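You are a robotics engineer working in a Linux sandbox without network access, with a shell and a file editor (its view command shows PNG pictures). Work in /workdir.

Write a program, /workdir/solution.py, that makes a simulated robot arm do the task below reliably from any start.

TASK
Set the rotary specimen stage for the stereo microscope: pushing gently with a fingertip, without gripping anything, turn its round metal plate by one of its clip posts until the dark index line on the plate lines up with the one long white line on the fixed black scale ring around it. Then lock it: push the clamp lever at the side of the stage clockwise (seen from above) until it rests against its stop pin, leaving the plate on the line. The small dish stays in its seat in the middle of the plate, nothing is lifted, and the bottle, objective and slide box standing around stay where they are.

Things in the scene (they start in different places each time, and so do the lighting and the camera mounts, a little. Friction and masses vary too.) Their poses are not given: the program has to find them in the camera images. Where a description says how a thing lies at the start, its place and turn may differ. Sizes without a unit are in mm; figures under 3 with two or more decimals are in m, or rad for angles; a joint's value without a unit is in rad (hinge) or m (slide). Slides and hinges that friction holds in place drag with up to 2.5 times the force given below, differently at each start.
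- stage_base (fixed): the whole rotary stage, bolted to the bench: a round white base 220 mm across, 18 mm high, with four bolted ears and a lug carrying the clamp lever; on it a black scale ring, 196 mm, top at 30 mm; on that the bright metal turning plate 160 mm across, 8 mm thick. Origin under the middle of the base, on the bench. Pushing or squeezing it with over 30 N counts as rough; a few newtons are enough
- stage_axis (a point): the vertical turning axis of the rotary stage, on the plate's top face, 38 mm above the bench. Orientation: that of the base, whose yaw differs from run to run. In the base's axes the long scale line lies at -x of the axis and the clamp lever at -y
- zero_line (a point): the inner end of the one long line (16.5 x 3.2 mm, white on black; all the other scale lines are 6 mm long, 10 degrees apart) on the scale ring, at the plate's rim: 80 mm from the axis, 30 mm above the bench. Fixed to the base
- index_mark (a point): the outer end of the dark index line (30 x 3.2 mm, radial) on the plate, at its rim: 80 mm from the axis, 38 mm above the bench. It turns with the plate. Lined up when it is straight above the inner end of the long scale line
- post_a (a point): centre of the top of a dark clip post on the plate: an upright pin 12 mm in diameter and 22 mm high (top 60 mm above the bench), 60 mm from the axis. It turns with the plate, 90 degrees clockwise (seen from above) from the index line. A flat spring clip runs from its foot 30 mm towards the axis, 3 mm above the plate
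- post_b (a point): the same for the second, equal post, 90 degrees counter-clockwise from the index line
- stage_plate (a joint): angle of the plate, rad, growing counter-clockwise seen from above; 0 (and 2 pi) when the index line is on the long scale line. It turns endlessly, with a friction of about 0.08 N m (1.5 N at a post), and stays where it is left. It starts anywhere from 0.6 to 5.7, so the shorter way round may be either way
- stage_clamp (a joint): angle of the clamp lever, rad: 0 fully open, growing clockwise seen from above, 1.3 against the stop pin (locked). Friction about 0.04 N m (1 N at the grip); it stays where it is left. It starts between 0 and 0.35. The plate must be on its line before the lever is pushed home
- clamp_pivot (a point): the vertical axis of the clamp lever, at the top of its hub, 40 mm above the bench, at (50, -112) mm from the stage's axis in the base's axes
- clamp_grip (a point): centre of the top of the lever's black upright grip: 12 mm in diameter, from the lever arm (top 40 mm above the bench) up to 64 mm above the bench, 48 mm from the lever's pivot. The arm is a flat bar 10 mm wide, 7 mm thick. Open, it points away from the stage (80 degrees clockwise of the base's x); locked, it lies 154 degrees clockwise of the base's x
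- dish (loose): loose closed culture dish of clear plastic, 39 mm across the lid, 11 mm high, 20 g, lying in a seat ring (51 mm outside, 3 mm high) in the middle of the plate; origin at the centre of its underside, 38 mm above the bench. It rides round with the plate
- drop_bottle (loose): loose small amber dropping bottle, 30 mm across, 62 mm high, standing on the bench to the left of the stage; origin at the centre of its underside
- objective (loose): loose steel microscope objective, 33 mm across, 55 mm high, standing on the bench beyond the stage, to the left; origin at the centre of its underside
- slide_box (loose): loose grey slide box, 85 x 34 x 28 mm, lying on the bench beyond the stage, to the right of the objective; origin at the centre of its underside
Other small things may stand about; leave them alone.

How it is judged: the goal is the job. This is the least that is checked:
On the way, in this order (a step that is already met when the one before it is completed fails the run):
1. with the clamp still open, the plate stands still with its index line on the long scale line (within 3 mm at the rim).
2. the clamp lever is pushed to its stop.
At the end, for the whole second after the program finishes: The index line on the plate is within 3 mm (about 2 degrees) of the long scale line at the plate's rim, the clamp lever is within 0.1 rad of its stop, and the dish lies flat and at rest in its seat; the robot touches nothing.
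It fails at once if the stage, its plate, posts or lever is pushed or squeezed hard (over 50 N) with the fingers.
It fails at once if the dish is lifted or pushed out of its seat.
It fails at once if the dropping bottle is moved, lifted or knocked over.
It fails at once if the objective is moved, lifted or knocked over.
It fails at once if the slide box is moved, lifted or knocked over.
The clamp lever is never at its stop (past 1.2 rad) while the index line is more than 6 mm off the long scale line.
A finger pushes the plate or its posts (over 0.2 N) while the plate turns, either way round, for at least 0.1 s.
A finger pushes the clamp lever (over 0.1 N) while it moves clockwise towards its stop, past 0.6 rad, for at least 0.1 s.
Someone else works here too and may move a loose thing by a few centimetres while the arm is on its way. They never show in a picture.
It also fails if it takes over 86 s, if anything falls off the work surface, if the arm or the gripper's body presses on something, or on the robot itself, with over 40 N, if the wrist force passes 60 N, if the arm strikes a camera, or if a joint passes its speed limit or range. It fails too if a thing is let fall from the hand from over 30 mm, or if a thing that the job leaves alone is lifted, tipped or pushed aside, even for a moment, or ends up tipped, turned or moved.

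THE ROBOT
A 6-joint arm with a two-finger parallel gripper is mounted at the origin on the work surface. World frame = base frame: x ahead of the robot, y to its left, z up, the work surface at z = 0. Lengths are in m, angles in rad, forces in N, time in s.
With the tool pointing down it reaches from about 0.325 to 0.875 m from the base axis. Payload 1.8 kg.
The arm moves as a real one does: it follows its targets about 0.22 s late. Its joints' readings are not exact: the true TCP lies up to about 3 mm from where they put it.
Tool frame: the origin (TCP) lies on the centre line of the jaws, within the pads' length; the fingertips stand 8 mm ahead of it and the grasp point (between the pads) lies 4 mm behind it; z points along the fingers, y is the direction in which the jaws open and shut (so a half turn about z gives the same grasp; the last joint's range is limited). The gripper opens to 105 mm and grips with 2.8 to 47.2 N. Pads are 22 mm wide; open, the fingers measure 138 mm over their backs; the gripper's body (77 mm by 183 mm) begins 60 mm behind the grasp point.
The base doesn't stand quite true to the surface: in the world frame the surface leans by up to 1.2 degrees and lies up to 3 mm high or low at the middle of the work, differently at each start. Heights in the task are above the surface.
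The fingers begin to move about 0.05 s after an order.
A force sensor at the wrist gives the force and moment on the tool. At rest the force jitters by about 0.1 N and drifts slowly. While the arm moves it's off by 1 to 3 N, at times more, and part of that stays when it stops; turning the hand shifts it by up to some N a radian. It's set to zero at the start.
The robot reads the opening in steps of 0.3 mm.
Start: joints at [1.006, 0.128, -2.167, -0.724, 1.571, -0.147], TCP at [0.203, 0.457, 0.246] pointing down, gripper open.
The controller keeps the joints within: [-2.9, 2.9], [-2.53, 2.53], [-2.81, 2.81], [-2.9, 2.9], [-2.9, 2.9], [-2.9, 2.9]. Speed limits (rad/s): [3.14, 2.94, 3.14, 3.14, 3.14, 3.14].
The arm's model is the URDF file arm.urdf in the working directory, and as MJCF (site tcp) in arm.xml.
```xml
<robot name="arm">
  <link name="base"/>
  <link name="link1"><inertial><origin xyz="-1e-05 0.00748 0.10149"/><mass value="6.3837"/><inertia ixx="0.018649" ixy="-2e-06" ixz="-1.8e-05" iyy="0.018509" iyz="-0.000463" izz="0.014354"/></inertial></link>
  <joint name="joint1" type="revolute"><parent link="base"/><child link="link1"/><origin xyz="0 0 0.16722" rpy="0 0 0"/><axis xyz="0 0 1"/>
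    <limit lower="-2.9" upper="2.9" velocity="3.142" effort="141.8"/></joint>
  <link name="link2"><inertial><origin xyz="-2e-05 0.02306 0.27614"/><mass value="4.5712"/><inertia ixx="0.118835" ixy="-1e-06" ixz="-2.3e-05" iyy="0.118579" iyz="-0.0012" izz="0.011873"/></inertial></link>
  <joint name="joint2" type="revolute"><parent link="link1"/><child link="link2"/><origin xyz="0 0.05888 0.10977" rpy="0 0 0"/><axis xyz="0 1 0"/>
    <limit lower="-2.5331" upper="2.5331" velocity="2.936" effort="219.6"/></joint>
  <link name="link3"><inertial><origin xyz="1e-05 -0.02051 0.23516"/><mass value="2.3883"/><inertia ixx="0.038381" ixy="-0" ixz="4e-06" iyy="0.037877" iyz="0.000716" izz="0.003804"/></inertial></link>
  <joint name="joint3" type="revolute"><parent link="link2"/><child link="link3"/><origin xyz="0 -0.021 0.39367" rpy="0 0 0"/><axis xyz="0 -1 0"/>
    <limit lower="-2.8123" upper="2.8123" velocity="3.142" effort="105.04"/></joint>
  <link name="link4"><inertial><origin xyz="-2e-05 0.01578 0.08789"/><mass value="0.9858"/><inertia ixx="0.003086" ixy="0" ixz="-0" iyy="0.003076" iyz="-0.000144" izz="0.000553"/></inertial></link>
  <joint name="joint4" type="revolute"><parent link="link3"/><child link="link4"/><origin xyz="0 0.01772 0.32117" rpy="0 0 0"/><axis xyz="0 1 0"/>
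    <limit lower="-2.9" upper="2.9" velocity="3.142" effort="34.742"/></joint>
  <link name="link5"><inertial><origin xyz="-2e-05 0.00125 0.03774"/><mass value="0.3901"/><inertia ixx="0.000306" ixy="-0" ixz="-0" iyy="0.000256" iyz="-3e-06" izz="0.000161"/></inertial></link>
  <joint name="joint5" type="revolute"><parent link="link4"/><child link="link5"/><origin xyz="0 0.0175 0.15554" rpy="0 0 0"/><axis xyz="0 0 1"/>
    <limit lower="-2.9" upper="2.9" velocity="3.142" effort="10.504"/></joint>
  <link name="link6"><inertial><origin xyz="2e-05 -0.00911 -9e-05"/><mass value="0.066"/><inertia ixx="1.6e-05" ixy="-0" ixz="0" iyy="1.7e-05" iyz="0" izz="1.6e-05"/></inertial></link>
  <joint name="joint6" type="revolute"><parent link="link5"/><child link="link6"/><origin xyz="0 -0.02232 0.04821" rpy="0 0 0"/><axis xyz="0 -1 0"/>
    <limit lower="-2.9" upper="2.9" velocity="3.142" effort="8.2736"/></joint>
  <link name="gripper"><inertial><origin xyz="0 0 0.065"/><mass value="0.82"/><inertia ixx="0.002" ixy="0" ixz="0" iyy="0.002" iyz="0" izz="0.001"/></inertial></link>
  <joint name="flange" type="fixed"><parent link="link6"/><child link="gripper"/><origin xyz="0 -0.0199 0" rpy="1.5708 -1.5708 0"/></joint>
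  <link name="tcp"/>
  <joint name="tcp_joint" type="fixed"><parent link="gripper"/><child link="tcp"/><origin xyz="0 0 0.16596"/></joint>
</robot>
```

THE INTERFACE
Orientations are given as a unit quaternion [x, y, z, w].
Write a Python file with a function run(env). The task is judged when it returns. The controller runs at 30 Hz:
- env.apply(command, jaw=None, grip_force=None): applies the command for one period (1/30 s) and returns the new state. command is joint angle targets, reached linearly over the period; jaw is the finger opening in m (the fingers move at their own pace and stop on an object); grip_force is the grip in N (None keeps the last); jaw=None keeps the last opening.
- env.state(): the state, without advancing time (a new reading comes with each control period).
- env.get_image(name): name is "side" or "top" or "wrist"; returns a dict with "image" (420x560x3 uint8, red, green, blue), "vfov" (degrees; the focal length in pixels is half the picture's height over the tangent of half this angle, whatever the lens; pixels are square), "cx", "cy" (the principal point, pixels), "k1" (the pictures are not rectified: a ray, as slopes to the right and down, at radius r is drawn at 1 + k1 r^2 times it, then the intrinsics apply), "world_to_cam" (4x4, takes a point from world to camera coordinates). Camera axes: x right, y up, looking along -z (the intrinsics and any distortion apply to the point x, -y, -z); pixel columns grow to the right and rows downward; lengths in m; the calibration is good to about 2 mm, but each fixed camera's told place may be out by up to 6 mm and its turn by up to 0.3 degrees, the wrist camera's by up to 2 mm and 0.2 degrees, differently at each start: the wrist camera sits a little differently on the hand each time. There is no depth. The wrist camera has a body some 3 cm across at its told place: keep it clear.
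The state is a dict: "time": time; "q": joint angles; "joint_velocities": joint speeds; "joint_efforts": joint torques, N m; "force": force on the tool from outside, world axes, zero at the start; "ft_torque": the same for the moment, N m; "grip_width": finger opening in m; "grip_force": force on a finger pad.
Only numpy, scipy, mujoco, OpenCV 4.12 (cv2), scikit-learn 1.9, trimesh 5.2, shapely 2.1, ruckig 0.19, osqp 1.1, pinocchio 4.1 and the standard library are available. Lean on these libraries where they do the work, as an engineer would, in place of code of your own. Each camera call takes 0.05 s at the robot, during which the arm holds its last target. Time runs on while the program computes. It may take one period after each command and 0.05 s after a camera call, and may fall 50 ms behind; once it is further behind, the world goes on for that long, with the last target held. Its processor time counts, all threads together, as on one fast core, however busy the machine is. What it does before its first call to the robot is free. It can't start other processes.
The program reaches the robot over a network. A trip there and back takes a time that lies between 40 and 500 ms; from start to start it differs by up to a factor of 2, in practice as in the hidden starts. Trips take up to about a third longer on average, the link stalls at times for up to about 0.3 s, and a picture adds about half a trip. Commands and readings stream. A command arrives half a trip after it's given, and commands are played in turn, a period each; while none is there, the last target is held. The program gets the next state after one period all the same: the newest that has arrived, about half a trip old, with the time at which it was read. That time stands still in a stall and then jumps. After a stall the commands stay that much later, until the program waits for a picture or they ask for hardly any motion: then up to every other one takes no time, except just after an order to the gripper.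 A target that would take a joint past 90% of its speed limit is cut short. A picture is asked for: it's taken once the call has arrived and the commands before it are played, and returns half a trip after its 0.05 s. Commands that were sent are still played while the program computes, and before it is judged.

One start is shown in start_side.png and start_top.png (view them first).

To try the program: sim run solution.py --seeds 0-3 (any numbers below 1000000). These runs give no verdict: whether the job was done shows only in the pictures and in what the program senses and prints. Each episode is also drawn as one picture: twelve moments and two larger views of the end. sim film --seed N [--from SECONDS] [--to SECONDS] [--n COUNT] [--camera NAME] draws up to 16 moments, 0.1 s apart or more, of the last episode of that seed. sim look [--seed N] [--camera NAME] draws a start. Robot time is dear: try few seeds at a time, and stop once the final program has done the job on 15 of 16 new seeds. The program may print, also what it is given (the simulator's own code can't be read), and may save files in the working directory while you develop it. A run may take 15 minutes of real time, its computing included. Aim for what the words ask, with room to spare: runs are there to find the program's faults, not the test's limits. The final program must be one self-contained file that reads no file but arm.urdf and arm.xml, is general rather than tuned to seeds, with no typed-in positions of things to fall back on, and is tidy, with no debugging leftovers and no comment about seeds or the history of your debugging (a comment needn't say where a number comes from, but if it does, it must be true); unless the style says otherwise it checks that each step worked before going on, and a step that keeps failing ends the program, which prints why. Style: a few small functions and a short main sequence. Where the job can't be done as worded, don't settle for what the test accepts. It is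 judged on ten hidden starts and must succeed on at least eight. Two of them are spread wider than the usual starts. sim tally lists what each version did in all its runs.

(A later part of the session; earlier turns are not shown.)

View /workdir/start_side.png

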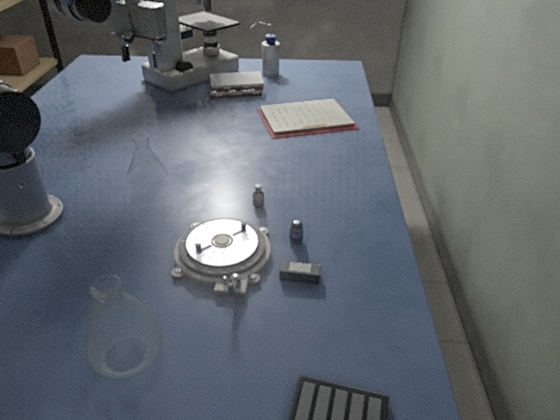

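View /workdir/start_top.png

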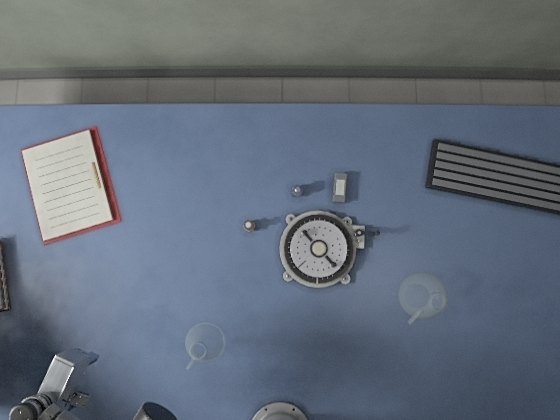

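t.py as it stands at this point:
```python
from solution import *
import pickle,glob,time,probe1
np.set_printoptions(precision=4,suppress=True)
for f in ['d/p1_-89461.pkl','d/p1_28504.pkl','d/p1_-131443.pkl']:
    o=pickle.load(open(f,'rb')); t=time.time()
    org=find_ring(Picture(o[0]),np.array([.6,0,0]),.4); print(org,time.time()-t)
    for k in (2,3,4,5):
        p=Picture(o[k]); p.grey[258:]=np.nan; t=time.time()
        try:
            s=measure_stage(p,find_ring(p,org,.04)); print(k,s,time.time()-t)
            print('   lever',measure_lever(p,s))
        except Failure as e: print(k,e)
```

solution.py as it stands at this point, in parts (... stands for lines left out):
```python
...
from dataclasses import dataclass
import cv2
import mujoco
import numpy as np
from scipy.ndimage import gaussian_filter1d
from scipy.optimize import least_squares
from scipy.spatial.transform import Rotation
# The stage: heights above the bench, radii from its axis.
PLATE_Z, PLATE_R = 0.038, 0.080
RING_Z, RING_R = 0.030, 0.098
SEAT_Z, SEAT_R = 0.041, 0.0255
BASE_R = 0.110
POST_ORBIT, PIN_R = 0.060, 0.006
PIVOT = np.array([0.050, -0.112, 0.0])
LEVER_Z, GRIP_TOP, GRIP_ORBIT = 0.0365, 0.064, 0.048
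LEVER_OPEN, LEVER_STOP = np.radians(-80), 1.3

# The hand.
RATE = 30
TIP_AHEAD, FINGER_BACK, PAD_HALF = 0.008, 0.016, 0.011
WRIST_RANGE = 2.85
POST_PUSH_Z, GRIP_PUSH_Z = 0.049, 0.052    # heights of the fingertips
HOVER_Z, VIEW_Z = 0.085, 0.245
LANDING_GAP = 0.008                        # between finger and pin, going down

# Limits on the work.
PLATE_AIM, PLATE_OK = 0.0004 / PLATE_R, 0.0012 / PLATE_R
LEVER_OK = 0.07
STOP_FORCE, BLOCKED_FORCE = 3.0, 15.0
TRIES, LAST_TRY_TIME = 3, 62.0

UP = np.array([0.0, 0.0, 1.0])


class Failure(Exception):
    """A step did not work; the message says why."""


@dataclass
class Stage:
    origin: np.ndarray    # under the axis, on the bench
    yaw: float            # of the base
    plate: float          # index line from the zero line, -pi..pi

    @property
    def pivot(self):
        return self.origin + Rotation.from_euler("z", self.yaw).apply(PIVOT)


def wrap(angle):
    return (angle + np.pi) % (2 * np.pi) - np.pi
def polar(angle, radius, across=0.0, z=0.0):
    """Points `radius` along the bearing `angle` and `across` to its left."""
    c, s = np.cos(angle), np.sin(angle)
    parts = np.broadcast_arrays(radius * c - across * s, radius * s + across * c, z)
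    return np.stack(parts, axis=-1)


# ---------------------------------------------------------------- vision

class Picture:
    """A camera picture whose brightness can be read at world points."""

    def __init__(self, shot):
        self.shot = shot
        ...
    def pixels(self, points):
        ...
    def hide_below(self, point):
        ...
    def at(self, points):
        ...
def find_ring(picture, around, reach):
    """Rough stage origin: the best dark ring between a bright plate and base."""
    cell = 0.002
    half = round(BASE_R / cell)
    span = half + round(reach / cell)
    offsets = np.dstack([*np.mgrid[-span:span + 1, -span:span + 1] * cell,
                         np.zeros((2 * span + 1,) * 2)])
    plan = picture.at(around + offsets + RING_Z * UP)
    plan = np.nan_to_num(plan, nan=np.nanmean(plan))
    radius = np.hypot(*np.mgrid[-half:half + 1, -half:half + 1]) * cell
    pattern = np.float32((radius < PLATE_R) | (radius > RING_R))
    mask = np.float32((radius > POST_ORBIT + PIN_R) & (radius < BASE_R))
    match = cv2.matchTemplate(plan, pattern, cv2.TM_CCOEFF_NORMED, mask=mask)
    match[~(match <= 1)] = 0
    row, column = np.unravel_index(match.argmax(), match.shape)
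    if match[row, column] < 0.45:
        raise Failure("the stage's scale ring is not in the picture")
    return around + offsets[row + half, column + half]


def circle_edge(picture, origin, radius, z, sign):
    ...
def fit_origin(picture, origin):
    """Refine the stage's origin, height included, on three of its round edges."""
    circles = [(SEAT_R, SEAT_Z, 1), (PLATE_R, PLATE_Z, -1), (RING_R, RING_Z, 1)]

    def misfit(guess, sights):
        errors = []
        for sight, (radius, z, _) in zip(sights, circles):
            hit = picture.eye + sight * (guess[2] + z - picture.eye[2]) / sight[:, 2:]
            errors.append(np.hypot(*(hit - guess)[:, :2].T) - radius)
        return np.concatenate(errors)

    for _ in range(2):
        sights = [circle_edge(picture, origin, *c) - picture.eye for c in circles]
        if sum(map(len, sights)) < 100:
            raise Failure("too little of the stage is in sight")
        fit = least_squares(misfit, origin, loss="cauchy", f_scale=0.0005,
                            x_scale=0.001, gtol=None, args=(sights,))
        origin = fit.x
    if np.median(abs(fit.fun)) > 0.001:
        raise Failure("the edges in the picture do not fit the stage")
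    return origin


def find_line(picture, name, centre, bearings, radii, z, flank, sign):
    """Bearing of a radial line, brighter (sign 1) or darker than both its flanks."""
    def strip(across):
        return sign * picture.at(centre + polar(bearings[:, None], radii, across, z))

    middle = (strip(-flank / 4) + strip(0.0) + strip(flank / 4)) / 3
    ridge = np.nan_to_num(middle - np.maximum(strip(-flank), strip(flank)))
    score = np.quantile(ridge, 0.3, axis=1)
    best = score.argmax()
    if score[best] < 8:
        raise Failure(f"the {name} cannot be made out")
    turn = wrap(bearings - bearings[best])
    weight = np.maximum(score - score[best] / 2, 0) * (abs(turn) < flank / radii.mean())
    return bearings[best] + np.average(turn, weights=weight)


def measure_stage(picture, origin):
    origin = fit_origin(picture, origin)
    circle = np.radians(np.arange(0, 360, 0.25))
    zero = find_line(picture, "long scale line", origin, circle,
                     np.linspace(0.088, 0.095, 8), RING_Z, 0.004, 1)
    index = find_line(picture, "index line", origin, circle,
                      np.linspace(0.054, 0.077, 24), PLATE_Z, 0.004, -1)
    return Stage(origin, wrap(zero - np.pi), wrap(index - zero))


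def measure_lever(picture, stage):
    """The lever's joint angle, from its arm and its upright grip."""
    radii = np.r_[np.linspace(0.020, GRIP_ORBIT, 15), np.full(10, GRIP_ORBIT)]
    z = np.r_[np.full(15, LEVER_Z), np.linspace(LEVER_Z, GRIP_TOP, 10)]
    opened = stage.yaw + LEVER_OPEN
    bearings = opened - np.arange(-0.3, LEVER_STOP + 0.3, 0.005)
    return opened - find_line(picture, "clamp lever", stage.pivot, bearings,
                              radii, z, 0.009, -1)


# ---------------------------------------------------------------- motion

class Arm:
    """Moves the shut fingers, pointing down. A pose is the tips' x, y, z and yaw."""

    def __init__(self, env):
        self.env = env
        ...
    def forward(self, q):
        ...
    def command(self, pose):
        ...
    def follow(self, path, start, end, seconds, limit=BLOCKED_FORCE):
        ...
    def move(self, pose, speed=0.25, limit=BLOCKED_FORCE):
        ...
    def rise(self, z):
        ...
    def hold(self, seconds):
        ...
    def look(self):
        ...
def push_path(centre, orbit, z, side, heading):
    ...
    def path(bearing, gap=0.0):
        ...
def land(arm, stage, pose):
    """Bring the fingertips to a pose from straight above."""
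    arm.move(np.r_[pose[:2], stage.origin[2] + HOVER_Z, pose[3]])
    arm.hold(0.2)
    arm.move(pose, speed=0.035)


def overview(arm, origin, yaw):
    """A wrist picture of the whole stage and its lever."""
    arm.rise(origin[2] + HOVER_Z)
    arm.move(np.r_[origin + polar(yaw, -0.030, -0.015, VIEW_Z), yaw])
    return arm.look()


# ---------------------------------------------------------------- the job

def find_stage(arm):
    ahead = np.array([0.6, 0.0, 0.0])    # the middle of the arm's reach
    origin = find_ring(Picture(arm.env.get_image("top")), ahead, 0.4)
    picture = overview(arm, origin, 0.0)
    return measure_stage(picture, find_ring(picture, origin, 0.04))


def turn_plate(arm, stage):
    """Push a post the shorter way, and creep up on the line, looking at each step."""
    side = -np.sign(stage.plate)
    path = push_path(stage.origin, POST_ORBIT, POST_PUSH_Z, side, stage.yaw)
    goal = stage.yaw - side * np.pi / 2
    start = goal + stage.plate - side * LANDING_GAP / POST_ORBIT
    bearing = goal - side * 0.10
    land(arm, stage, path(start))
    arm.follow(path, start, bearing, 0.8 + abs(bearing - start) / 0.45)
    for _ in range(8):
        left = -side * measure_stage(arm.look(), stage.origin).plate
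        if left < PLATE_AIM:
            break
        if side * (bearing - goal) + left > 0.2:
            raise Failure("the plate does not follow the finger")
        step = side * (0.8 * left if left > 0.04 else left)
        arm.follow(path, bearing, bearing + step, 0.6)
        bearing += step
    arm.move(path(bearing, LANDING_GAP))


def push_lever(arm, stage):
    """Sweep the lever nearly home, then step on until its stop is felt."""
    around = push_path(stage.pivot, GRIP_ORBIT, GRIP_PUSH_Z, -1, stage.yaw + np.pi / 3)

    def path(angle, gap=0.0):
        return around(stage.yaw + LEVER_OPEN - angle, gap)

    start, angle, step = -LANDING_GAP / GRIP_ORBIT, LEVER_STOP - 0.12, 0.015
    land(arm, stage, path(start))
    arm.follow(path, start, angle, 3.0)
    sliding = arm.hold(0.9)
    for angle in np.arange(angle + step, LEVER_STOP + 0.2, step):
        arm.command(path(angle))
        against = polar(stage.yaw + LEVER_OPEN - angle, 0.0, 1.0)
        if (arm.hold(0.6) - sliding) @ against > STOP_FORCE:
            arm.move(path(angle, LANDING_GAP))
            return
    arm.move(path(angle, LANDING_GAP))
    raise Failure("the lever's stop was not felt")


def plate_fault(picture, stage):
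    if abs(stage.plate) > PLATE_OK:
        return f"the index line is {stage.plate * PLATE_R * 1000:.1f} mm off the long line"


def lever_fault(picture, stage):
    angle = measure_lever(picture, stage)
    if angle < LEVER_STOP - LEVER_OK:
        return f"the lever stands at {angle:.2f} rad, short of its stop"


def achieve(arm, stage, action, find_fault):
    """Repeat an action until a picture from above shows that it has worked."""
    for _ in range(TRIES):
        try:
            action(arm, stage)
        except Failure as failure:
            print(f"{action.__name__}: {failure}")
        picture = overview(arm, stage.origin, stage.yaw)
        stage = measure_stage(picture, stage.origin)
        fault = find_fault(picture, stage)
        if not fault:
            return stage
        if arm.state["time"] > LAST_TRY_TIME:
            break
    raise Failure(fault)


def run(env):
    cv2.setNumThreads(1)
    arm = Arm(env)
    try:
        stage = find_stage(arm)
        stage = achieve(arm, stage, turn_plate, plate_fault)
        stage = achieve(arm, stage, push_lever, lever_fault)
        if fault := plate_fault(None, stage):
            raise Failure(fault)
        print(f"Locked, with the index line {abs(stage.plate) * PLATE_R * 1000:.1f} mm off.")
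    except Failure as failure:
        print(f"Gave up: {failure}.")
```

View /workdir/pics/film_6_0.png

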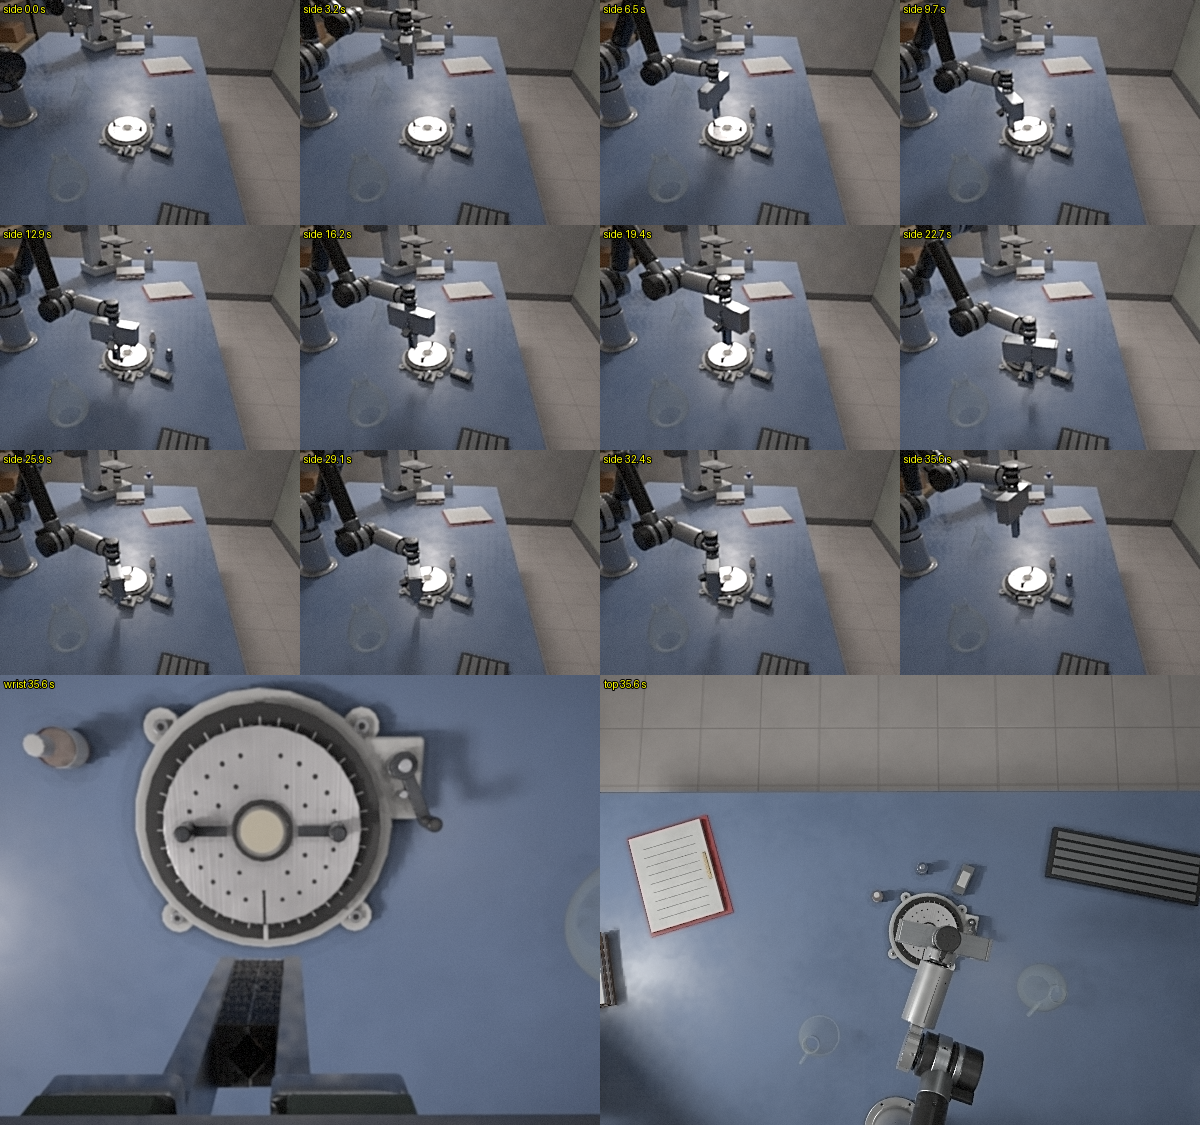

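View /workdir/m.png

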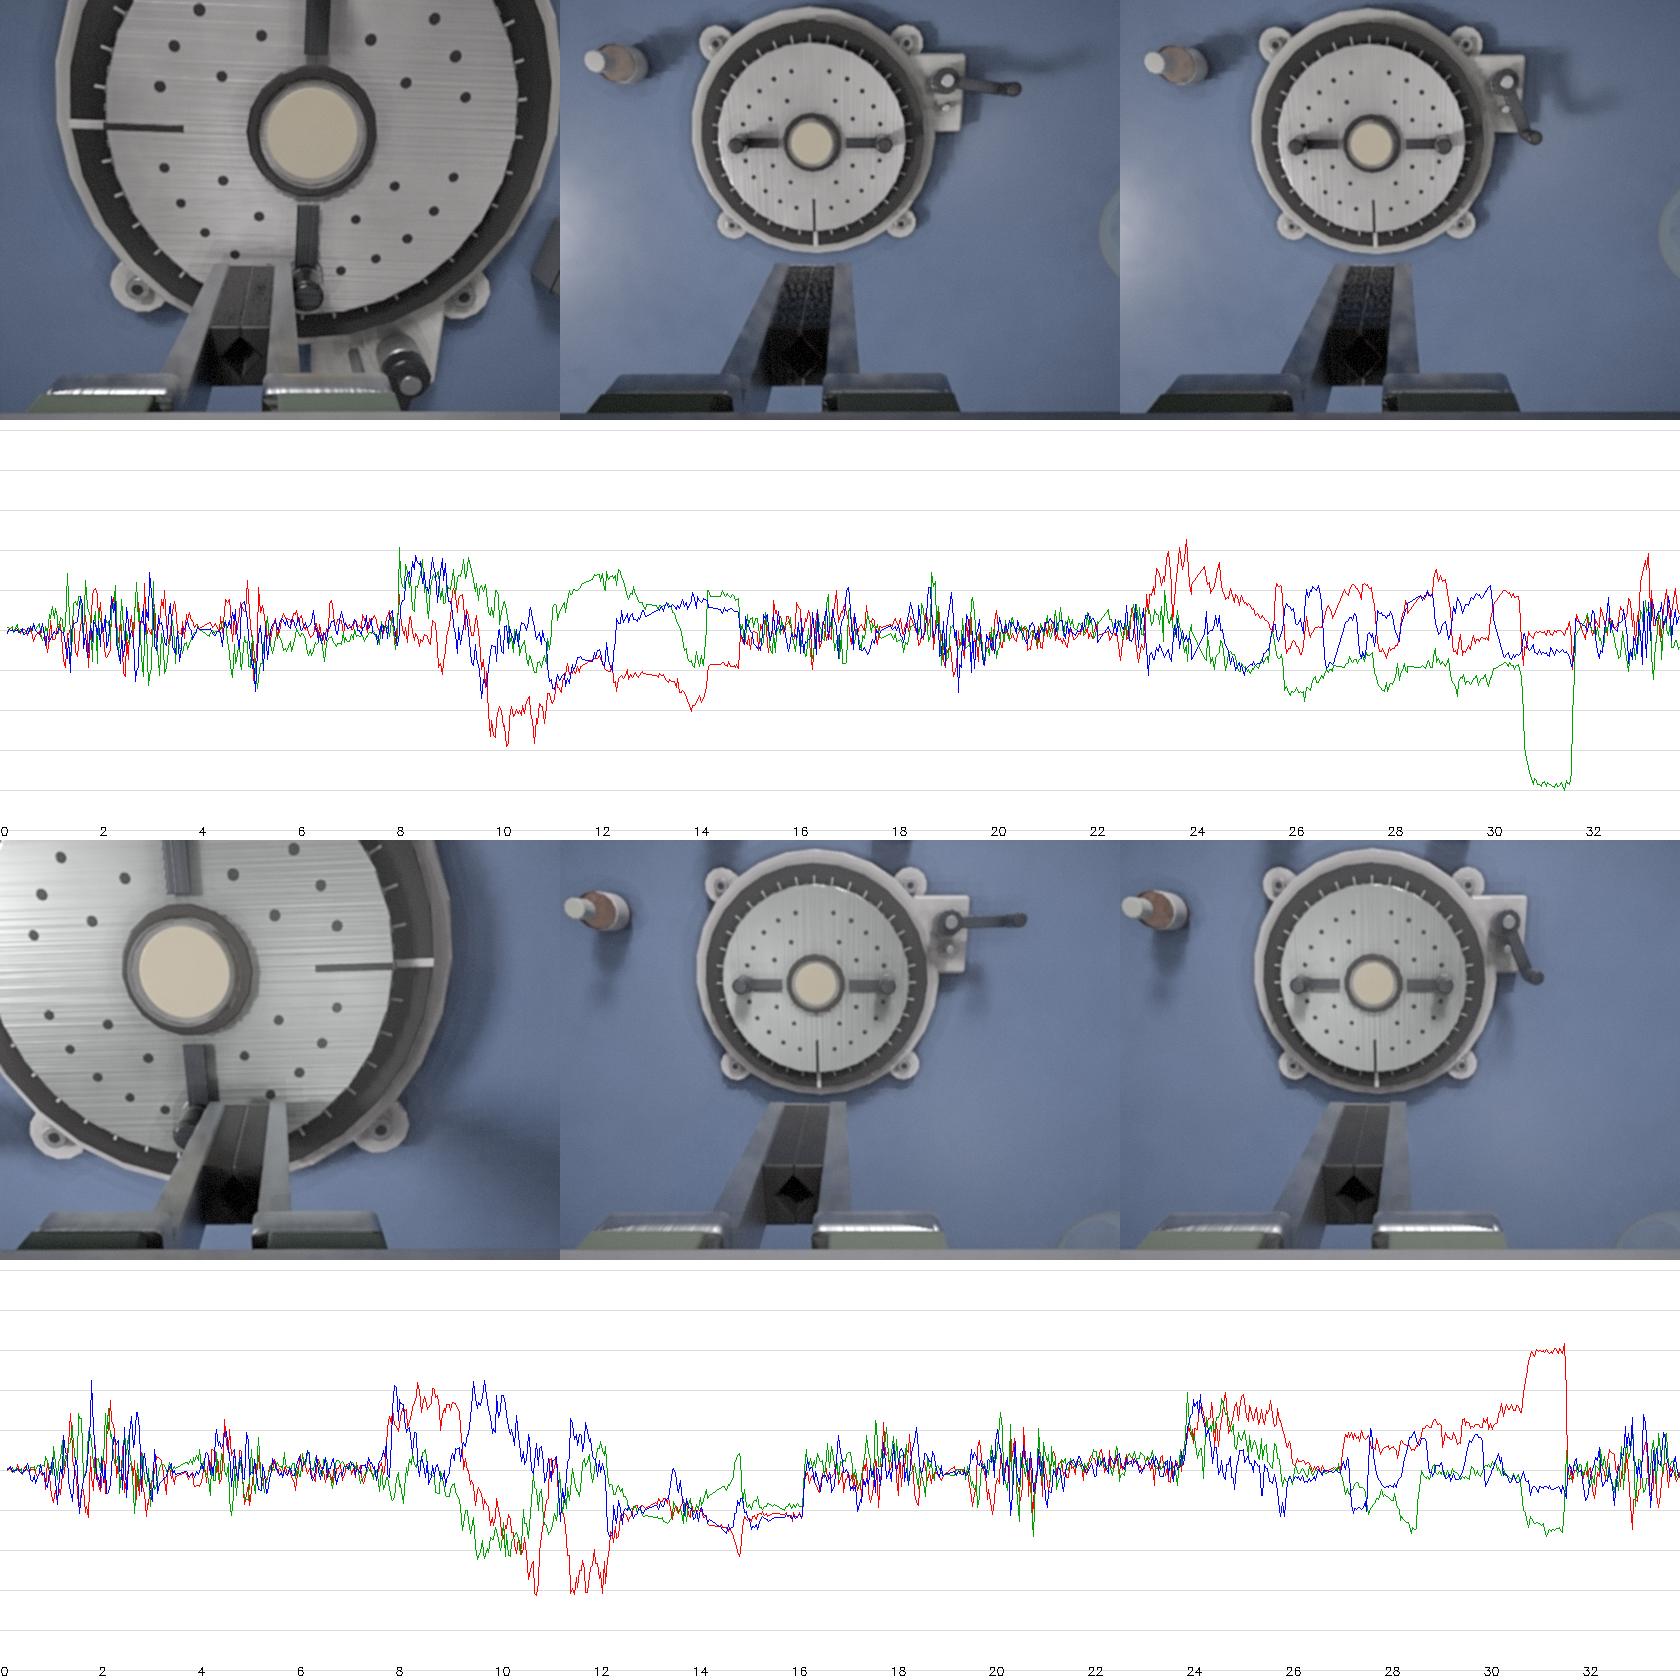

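```bash
cd /workdir; cat > ov.py <<'E'
import sys,pickle
from solution import *
rows=[]
for f in sys.argv[1:]:
    L=pickle.load(open(f,'rb')); shot,grey,o=L['ms'][-1]; p=Picture(shot); s=measure_stage(p,o); K=8
    big=cv2.resize(shot['image'][...,::-1],None,fx=K,fy=K,interpolation=cv2.INTER_CUBIC)
    def line(P,c): cv2.polylines(big,[np.int32((p.pixels(P)+.5)*K)],False,c)
    a=np.linspace(0,6.3,50); b=s.yaw+LEVER_OPEN-1.3
    line(s.pivot+polar(a,.005,z=.04),(0,255,0))
    line(s.pivot+polar(b,.048)+polar(a,.006,z=.064),(0,0,255))
    for w in(-.005,.005): line(s.pivot+polar(b,np.array([0,.048]),w,.04),(0,0,255))
    for w in(-.0016,.0016):
        line(s.origin+polar(s.yaw+np.pi,np.array([.05,.08]),w,.038),(0,0,255));line(s.origin+polar(s.yaw+np.pi,np.array([.08,.0965]),w,.03),(0,255,0))
    def crop(P):
        u,v=np.int32(p.pixels(P)*K); return big[v-400:v+400,u-350:u+350]
    rows.append(np.hstack([crop(s.pivot+polar(b,.025,z=.04)),crop(s.origin+polar(s.yaw+np.pi,.075,z=.04))]))
cv2.imwrite('m.png',np.vstack(rows))
E
python ov.py d/r_77978607.pkl d/r_85142537.pkl
```

View /workdir/m.png

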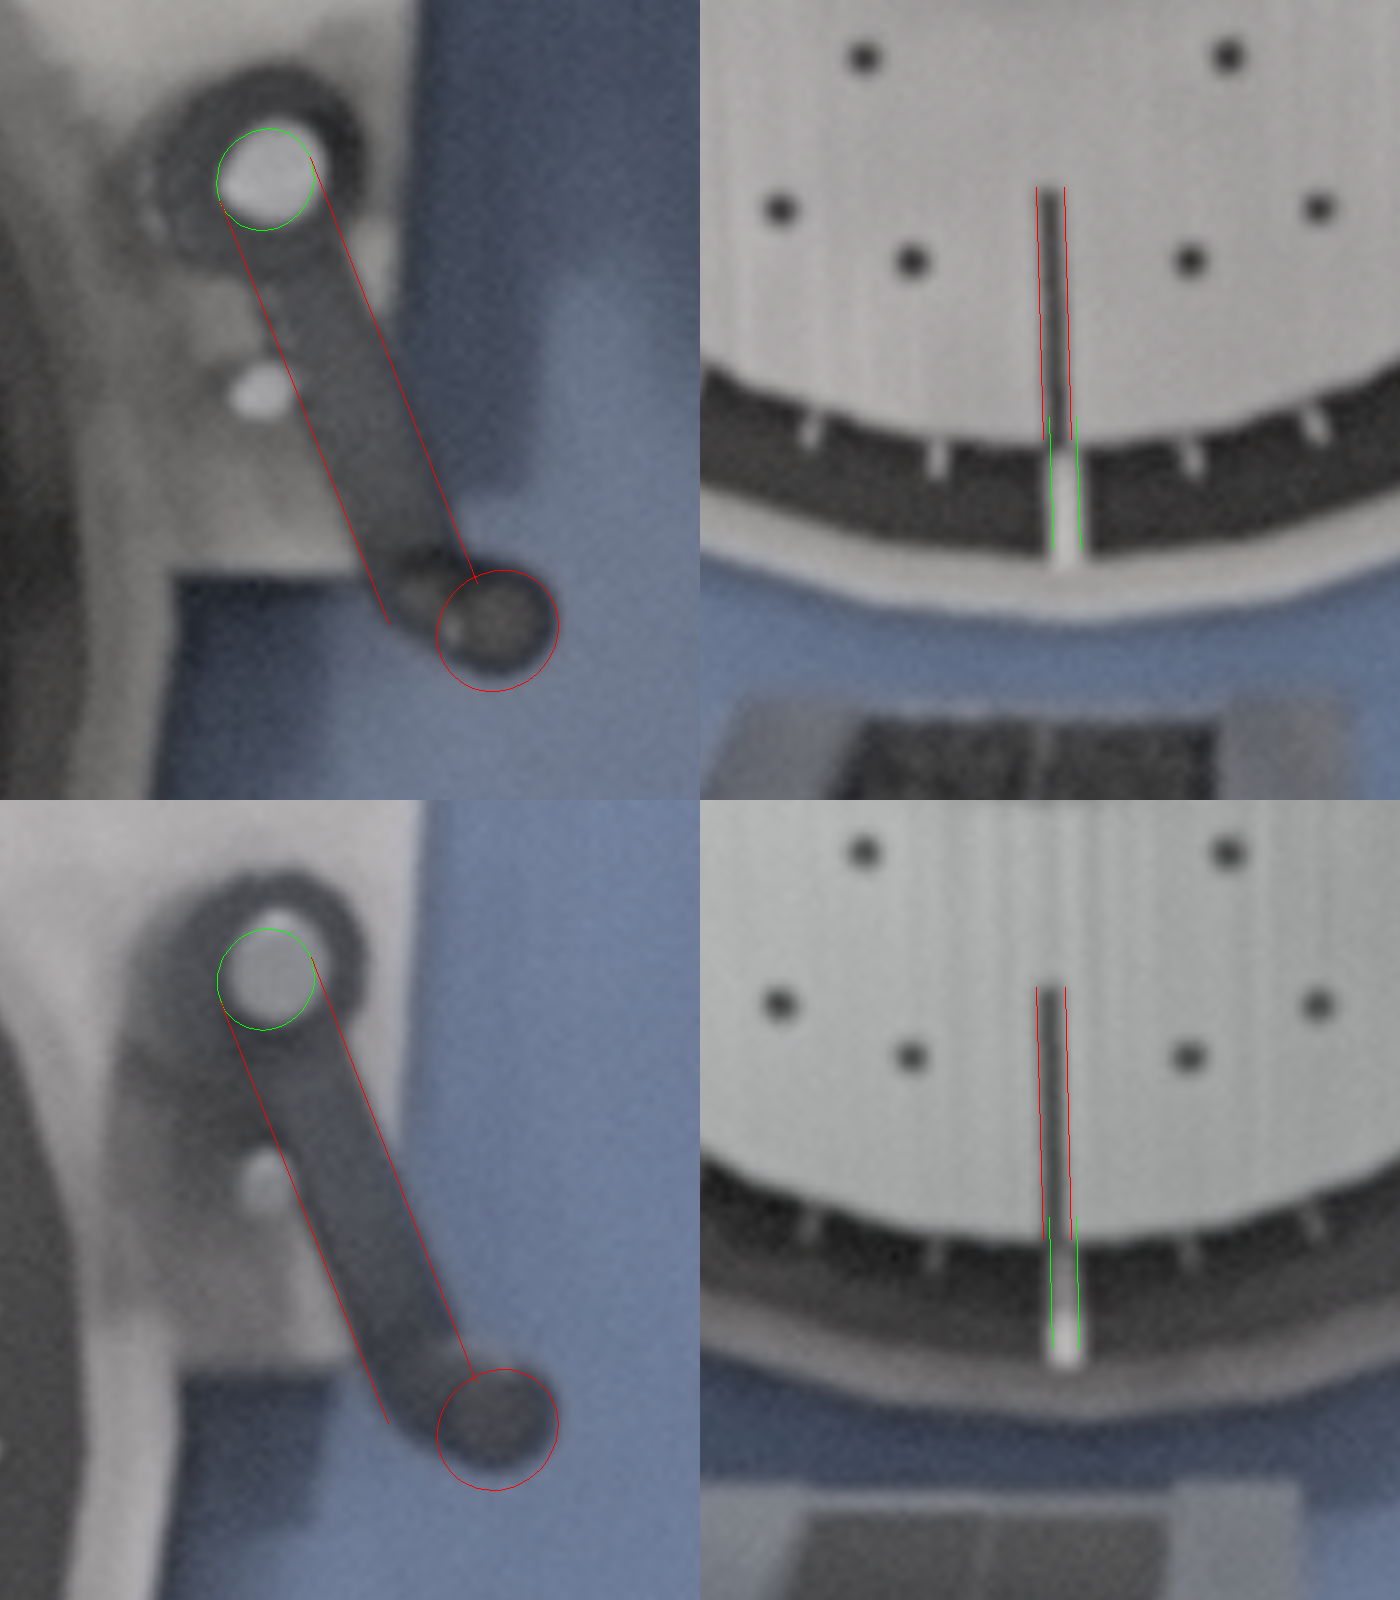

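```bash
cd /workdir; python - <<'E'
s=open('solution.py').read()
def rep(a,b):
    global s
    assert s.count(a)==1,a; s=s.replace(a,b)
def between(a,b,new):
    global s
    i=s.index(a); j=s.index(b,i); s=s[:i]+new+s[j:]
rep("LEVER_Z, GRIP_TOP, GRIP_ORBIT = 0.0365, 0.064, 0.048","LEVER_TOP, LEVER_BOTTOM, LEVER_HALF, GRIP_ORBIT = 0.040, 0.033, 0.005, 0.048")
rep("0.008, 0.016, 0.011","0.008, 0.0145, 0.011")
rep("LANDING_GAP = 0.008 ","LANDING_GAP = 0.009 ")
rep("STOP_FORCE, BLOCKED_FORCE = 3.0, 15.0","STOP_FORCE, BLOCKED_FORCE = 5.0, 15.0")
rep("    plate: float          # index line from the zero line, -pi..pi\n","    plate: float          # index line from the zero line, -pi..pi\n    picture: \"Picture\"    # in which these were measured\n")
rep("wrap(index - zero))","wrap(index - zero), picture)")
between("def find_line(","def measure_stage(",'''def find_line(picture, name, origin, radii, z, sign):
    """Bearing of a radial line, brighter (sign 1) or darker than both its flanks."""
    bearings = np.radians(np.arange(0, 360, 0.25))
    flank = 0.004

    def strip(across):
        return sign * picture.at(origin + polar(bearings[:, None], radii, across, z))

    middle = (strip(-flank / 4) + strip(0.0) + strip(flank / 4)) / 3
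    ridge = np.nan_to_num(middle - np.maximum(strip(-flank), strip(flank)))
    score = np.quantile(ridge, 0.3, axis=1)
    best = score.argmax()
    if score[best] < 8:
        raise Failure(f"the {name} cannot be made out")
    turn = wrap(bearings - bearings[best])
    weight = np.maximum(score - score[best] / 2, 0) * (abs(turn) < flank / radii.mean())
    return bearings[best] + np.average(turn, weights=weight)


''')
between("    circle = np.radians","    return Stage(",'''    zero = find_line(picture, "long scale line", origin,
                     np.linspace(0.088, 0.095, 8), RING_Z, 1)
    index = find_line(picture, "index line", origin,
                      np.linspace(0.054, 0.077, 24), PLATE_Z, -1)
''')
between("def measure_lever(","# ------------------------------------------------------------"+"---- motion",'''def measure_lever(stage):
    """The lever's joint angle, from its dark arm's outline as seen from the stage."""
    angles = np.arange(-0.3, LEVER_STOP + 0.3, 0.005)
    bearings = (stage.yaw + LEVER_OPEN - angles)[:, None]
    radii = np.linspace(0.014, GRIP_ORBIT - PIN_R, 29)

    def edge(side, z):
        inside, outside = (
            stage.picture.at(stage.pivot + polar(bearings, radii, side * across, z))
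            for across in (LEVER_HALF - 0.0015, LEVER_HALF + 0.0015))
        return np.nan_to_num(outside - inside).clip(-25, 25).mean(axis=1)

    score = edge(1, LEVER_TOP) + edge(-1, LEVER_BOTTOM)
    if score.max() < 8:
        raise Failure("the clamp lever cannot be made out")
    return angles[score.argmax()]


''')
between("def overview(","def turn_plate(",'''# ---------------------------------------------------------------- the job

def survey(arm, origin, yaw):
    """Measure the stage from above, shifting the view if a picture is unclear."""
    arm.rise(origin[2] + HOVER_Z)
    for ahead, left in [(-0.030, -0.015), (-0.045, 0.025), (-0.035, -0.050)]:
        arm.move(np.r_[origin + polar(yaw, ahead, left, VIEW_Z), yaw])
        picture = arm.look()
        try:
            return measure_stage(picture, find_ring(picture, origin, 0.04))
        except Failure as failure:
            print(f"survey: {failure}")
    raise Failure("the stage could not be measured from any view")


def find_stage(arm):
    middle_of_reach = np.array([0.6, 0.0, 0.0])
    origin = find_ring(Picture(arm.env.get_image("top")), middle_of_reach, 0.4)
    return survey(arm, origin, 0.0)


''')
rep("goal - side * 0.10","goal - side * 0.12")
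rep("for _ in range(8):","for _ in range(12):")
rep('''LEVER_STOP - 0.12, 0.015
    land(arm, stage, path(start))
    arm.follow(path, start, angle, 3.0)
    sliding = arm.hold(0.9)
''','''LEVER_STOP - 0.14, 0.012
    land(arm, stage, path(start))
    free = arm.hold(0.7)
    arm.follow(path, start, angle, 3.5)
''')
rep("- sliding)","- free)")
rep("def plate_fault(picture, stage)","def plate_fault(stage)")
rep("def lever_fault(picture, stage)","def lever_fault(stage)")
rep("measure_lever(picture, stage)\n    if","measure_lever(stage)\n    if")
rep('''        picture = overview(arm, stage.origin, stage.yaw)
        stage = measure_stage(picture, stage.origin)
        fault = find_fault(picture, stage)
''','''        stage = survey(arm, stage.origin, stage.yaw)
        fault = find_fault(stage)
''')
rep("plate_fault(None, stage)","plate_fault(stage)")
open('solution.py','w').write(s)
E
sed -i 's/_ml(p,s)/_ml(s)/' dbg_tail.py
cat > t.py <<'E'
import solution,sys,pickle,glob,re
src=open('solution.py').read().replace("    best = score.argmax()\n","    best = score.argmax(); LOG.append('%.0f/%.0f'%(score[best],score[abs(wrap(bearings-bearings[best]))>.1].max()))\n").replace("    if score.max() < 8:","    LOG.append('lev %.0f/%.0f'%(score.max(),score[abs(angles-angles[score.argmax()])>.12].max()))\n    if score.max() < 8:").replace("    if np.median(abs(fit","    LOG.append('res %.2f n%d'%(1e3*np.median(abs(fit.fun)),len(fit.fun)))\n    if np.median(abs(fit").replace("    if match[row, column] <","    LOG.append('ring %.2f'%match.max())\n    if match[row, column] <")
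LOG=[];exec(src)
for f in sys.argv[1:] or sorted(glob.glob('d/r_*')):
    L=pickle.load(open(f,'rb')); print(f)
    for shot,grey,o in L['ms']:
        p=Picture(shot);p.grey=grey; LOG.clear(); lv=''
        if p.eye[2]>.3: o=find_ring(p,o,.04)
        s=measure_stage(p,o)
        if p.eye[2]>.3:
            try: lv='%.3f'%measure_lever(s)
            except Failure: lv='-'
        print('  %7.2f'%(s.plate*80),lv,LOG)
E
python t.py; cat solution.py dbg_tail.py > dbg.py; sim run dbg.py --seeds 2-5 | grep -v "hold t" 
```

```text
d/r_77978607.pkl
  -123.56 0.315 ['ring 0.71', 'res 0.44 n516', '119/3', '75/2', 'lev 18/10']
   -10.64  ['res 0.40 n293', '112/0', '77/0']
    -2.28  ['res 0.39 n291', '113/1', '77/0']
    -0.10  ['res 0.41 n290', '114/0', '77/1']
     0.00 0.320 ['ring 0.73', 'res 0.42 n528', '118/1', '67/4', 'lev 17/11']
    -0.05 1.275 ['ring 0.73', 'res 0.41 n533', '110/1', '67/4', 'lev 37/5']
d/r_85142537.pkl
   175.25 0.165 ['ring 0.73', 'res 0.39 n539', '91/1', '55/2', 'lev 29/14']
    10.35  ['res 0.21 n251', '79/0', '80/1']
     2.29  ['res 0.22 n251', '67/1', '81/2']
    -0.32  ['res 0.24 n252', '70/1', '80/3']
    -0.36 0.120 ['ring 0.73', 'res 0.40 n527', '78/2', '64/1', 'lev 50/17']
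    -0.25 1.265 ['ring 0.73', 'res 0.40 n529', '77/2', '65/2', 'lev 48/2']
seed 2: ran (40.93 s)
  peaks (forces smoothed over 0.04 s; joint_speed as a share of its limit): {'wrist_N': 6.9, 'joint_speed': 0.52}
  printed:
    t=4.3 org [ 548.  -136.5   -5.1] yaw -0.966 plate -2.6327 (-210.61 mm) F [ 0.3 -0.1  0. ]
          lever 0.230
    t=15.7 org [ 548.4 -137.    -4.4] yaw -0.968 plate -0.0981 (-7.85 mm) F [-0.3  2.  -1.3]
    t=17.1 org [ 548.5 -137.1   -4.4] yaw -0.969 plate -0.0284 (-2.28 mm) F [0.  1.7 1.5]
    t=18.4 org [ 548.5 -137.2   -4.4] yaw -0.970 plate -0.0004 (-0.03 mm) F [-0.3  1.9  1.8]
    t=21.9 org [ 548.4 -134.8   -5. ] yaw -0.970 plate -0.0001 (-0.01 mm) F [ 0.3 -0.6  0.7]
          lever 0.265
    t=39.1 org [ 548.3 -134.8   -5. ] yaw -0.969 plate -0.0008 (-0.06 mm) F [ 0.6 -0.5 -0.4]
          lever 1.315
    Locked, with the index line 0.1 mm off.
    d/r_85266362.pkl
seed 3: ran (36.92 s)
  peaks (forces smoothed over 0.04 s; joint_speed as a share of its limit): {'wrist_N': 6.64, 'joint_speed': 0.48}
  printed:
    t=4.0 org [578.9 -46.7  -4.9] yaw 0.107 plate 1.0776 (86.20 mm) F [ 0.1 -0.1 -0.4]
          lever 0.125
    t=10.7 org [578.5 -46.2  -5.2] yaw 0.108 plate 0.0921 (7.37 mm) F [-2.2  0.6 -1.2]
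    t=12.0 org [578.5 -46.2  -5.1] yaw 0.108 plate 0.0152 (1.21 mm) F [-1.5 -1.5  0.9]
    t=13.3 org [578.6 -46.2  -5.2] yaw 0.108 plate 0.0008 (0.06 mm) F [-1.7 -1.4 -0.8]
    t=16.8 org [578.9 -46.7  -5. ] yaw 0.107 plate 0.0009 (0.07 mm) F [ 0.3  0.  -0.5]
          lever 0.140
    t=35.2 org [578.9 -46.8  -5. ] yaw 0.106 plate 0.0010 (0.08 mm) F [ 0.1 -0.2 -0.5]
          lever 1.270
    Locked, with the index line 0.1 mm off.
    d/r_78558619.pkl
seed 4: ran (40.71 s)
  peaks (forces smoothed over 0.04 s; joint_speed as a share of its limit): {'wrist_N': 8.63, 'joint_speed': 0.52}
  printed:
    t=3.7 org [527.8  -1.4   0.6] yaw -0.519 plate -2.5862 (-206.90 mm) F [0.2 0.6 0.1]
          lever 0.065
    t=14.5 org [528.1  -1.2   1. ] yaw -0.517 plate -0.1058 (-8.46 mm) F [-0.5  3.7 -0.1]
    t=15.8 org [528.1  -1.1   1. ] yaw -0.516 plate -0.0189 (-1.51 mm) F [-2.9  1.2 -2.2]
    t=17.1 org [528.1  -1.1   1. ] yaw -0.517 plate -0.0048 (-0.38 mm) F [-1.1  3.2  0.5]
    t=20.6 org [ 5.279e+02 -1.300e+00  4.000e-01] yaw -0.520 plate -0.0067 (-0.54 mm) F [ 0.2  0.1 -0. ]
          lever 0.060
    t=39.0 org [ 5.28e+02 -1.30e+00  5.00e-01] yaw -0.521 plate -0.0057 (-0.45 mm) F [ 0.2  0.6 -0.1]
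          lever 1.260
    Locked, with the index line 0.5 mm off.
    d/r_80779461.pkl
seed 5: ran (34.23 s)
  peaks (forces smoothed over 0.04 s; joint_speed as a share of its limit): {'wrist_N': 6.28, 'joint_speed': 0.5}
  printed:
    t=3.3 org [ 5.663e+02  1.625e+02 -3.000e-01] yaw -0.356 plate 0.8802 (70.42 mm) F [-0.2  0.2  0.8]
          lever 0.070
    t=9.6 org [ 5.635e+02  1.629e+02 -4.000e-01] yaw -0.354 plate 0.0783 (6.26 mm) F [-1.5 -1.1 -0.5]
    t=10.9 org [ 5.634e+02  1.631e+02 -4.000e-01] yaw -0.354 plate 0.0045 (0.36 mm) F [-1.1  1.3  0.1]
    t=14.2 org [ 5.660e+02  1.622e+02 -3.000e-01] yaw -0.357 plate 0.0038 (0.30 mm) F [0.4 0.2 0.2]
          lever 0.085
    t=32.6 org [ 5.660e+02  1.622e+02 -4.000e-01] yaw -0.356 plate 0.0034 (0.27 mm) F [ 0.4 -0.2  0.1]
          lever 1.290
    Locked, with the index line 0.3 mm off.
    d/r_82142786.pkl
seed 2 drawn, picture: /workdir/pics/film_10_2.png
seed 3 drawn, picture: /workdir/pics/film_10_3.png
seed 4 drawn, picture: /workdir/pics/film_10_4.png
seed 5 drawn, picture: /workdir/pics/film_10_5.png
4 run
```

```bash
cd /workdir; cat > ends.py <<'E'
import sys,pickle,cv2,numpy as np
T=[]
for f in sys.argv[1:]:
    L=pickle.load(open(f,'rb')); im=cv2.resize(L['ms'][-1][0]['image'][:270,120:450,::-1],None,fx=1.5,fy=1.5,interpolation=cv2.INTER_CUBIC)
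    t=np.array([s[0] for s in L['st']]);F=np.linalg.norm([s[2] for s in L['st']],axis=1); W=im.shape[1]
    P=np.full((130,W,3),255,np.uint8)
    for y in (0,5,10): cv2.line(P,(0,125-y*10),(W,125-y*10),(200,)*3)
    cv2.polylines(P,[np.c_[t/t[-1]*W,125-F*10].astype(np.int32)],False,(0,0,255)); T.append(np.vstack([im,P]))
while len(T)%4: T.append(T[0]*0)
cv2.imwrite('m.png',np.vstack([np.hstack(T[i:i+4]) for i in range(0,len(T),4)]))
E
F="d/r_85266362.pkl d/r_78558619.pkl d/r_80779461.pkl d/r_82142786.pkl"; python ends.py $F; python t.py $F
```

View /workdir/m.png

View /workdir/pics/film_10_2.png

```text
d/r_85266362.pkl
  -210.61 0.230 ['ring 0.78', 'res 0.43 n514', '119/3', '64/4', 'lev 10/10']
    -7.85  ['res 0.41 n307', '114/1', '71/1']
    -2.28  ['res 0.42 n299', '115/1', '69/0']
    -0.03  ['res 0.40 n297', '112/1', '69/1']
    -0.01 0.265 ['ring 0.72', 'res 0.41 n525', '122/2', '61/4', 'lev 17/15']
    -0.06 1.315 ['ring 0.72', 'res 0.40 n530', '113/3', '68/4', 'lev 36/17']
d/r_78558619.pkl
    86.20 0.125 ['ring 0.74', 'res 0.40 n528', '116/1', '68/1', 'lev 21/14']
     7.37  ['res 0.18 n254', '120/0', '77/0']
     1.21  ['res 0.20 n254', '119/1', '83/0']
     0.06  ['res 0.20 n254', '118/0', '83/1']
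     0.07 0.140 ['ring 0.76', 'res 0.40 n526', '115/2', '67/1', 'lev 24/17']
     0.08 1.270 ['ring 0.76', 'res 0.41 n530', '120/1', '68/2', 'lev 45/11']
d/r_80779461.pkl
  -206.90 0.065 ['ring 0.69', 'res 0.40 n538', '107/1', '63/1', 'lev 23/13']
    -8.46  ['res 0.36 n307', '112/0', '80/1']
    -1.51  ['res 0.37 n304', '108/1', '82/2']
    -0.38  ['res 0.37 n306', '108/1', '80/1']
    -0.54 0.060 ['ring 0.69', 'res 0.40 n527', '105/2', '62/4', 'lev 16/9']
    -0.45 1.260 ['ring 0.68', 'res 0.40 n532', '104/2', '61/5', 'lev 38/6']
d/r_82142786.pkl
    70.42 0.070 ['ring 0.75', 'res 0.40 n528', '119/1', '68/1', 'lev 40/11']
     6.26  ['res 0.22 n258', '79/1', '49/3']
     0.36  ['res 0.22 n257', '90/1', '49/2']
     0.30 0.085 ['ring 0.73', 'res 0.41 n526', '117/1', '69/1', 'lev 37/13']
     0.27 1.290 ['ring 0.73', 'res 0.41 n531', '123/2', '68/2', 'lev 47/13']
```

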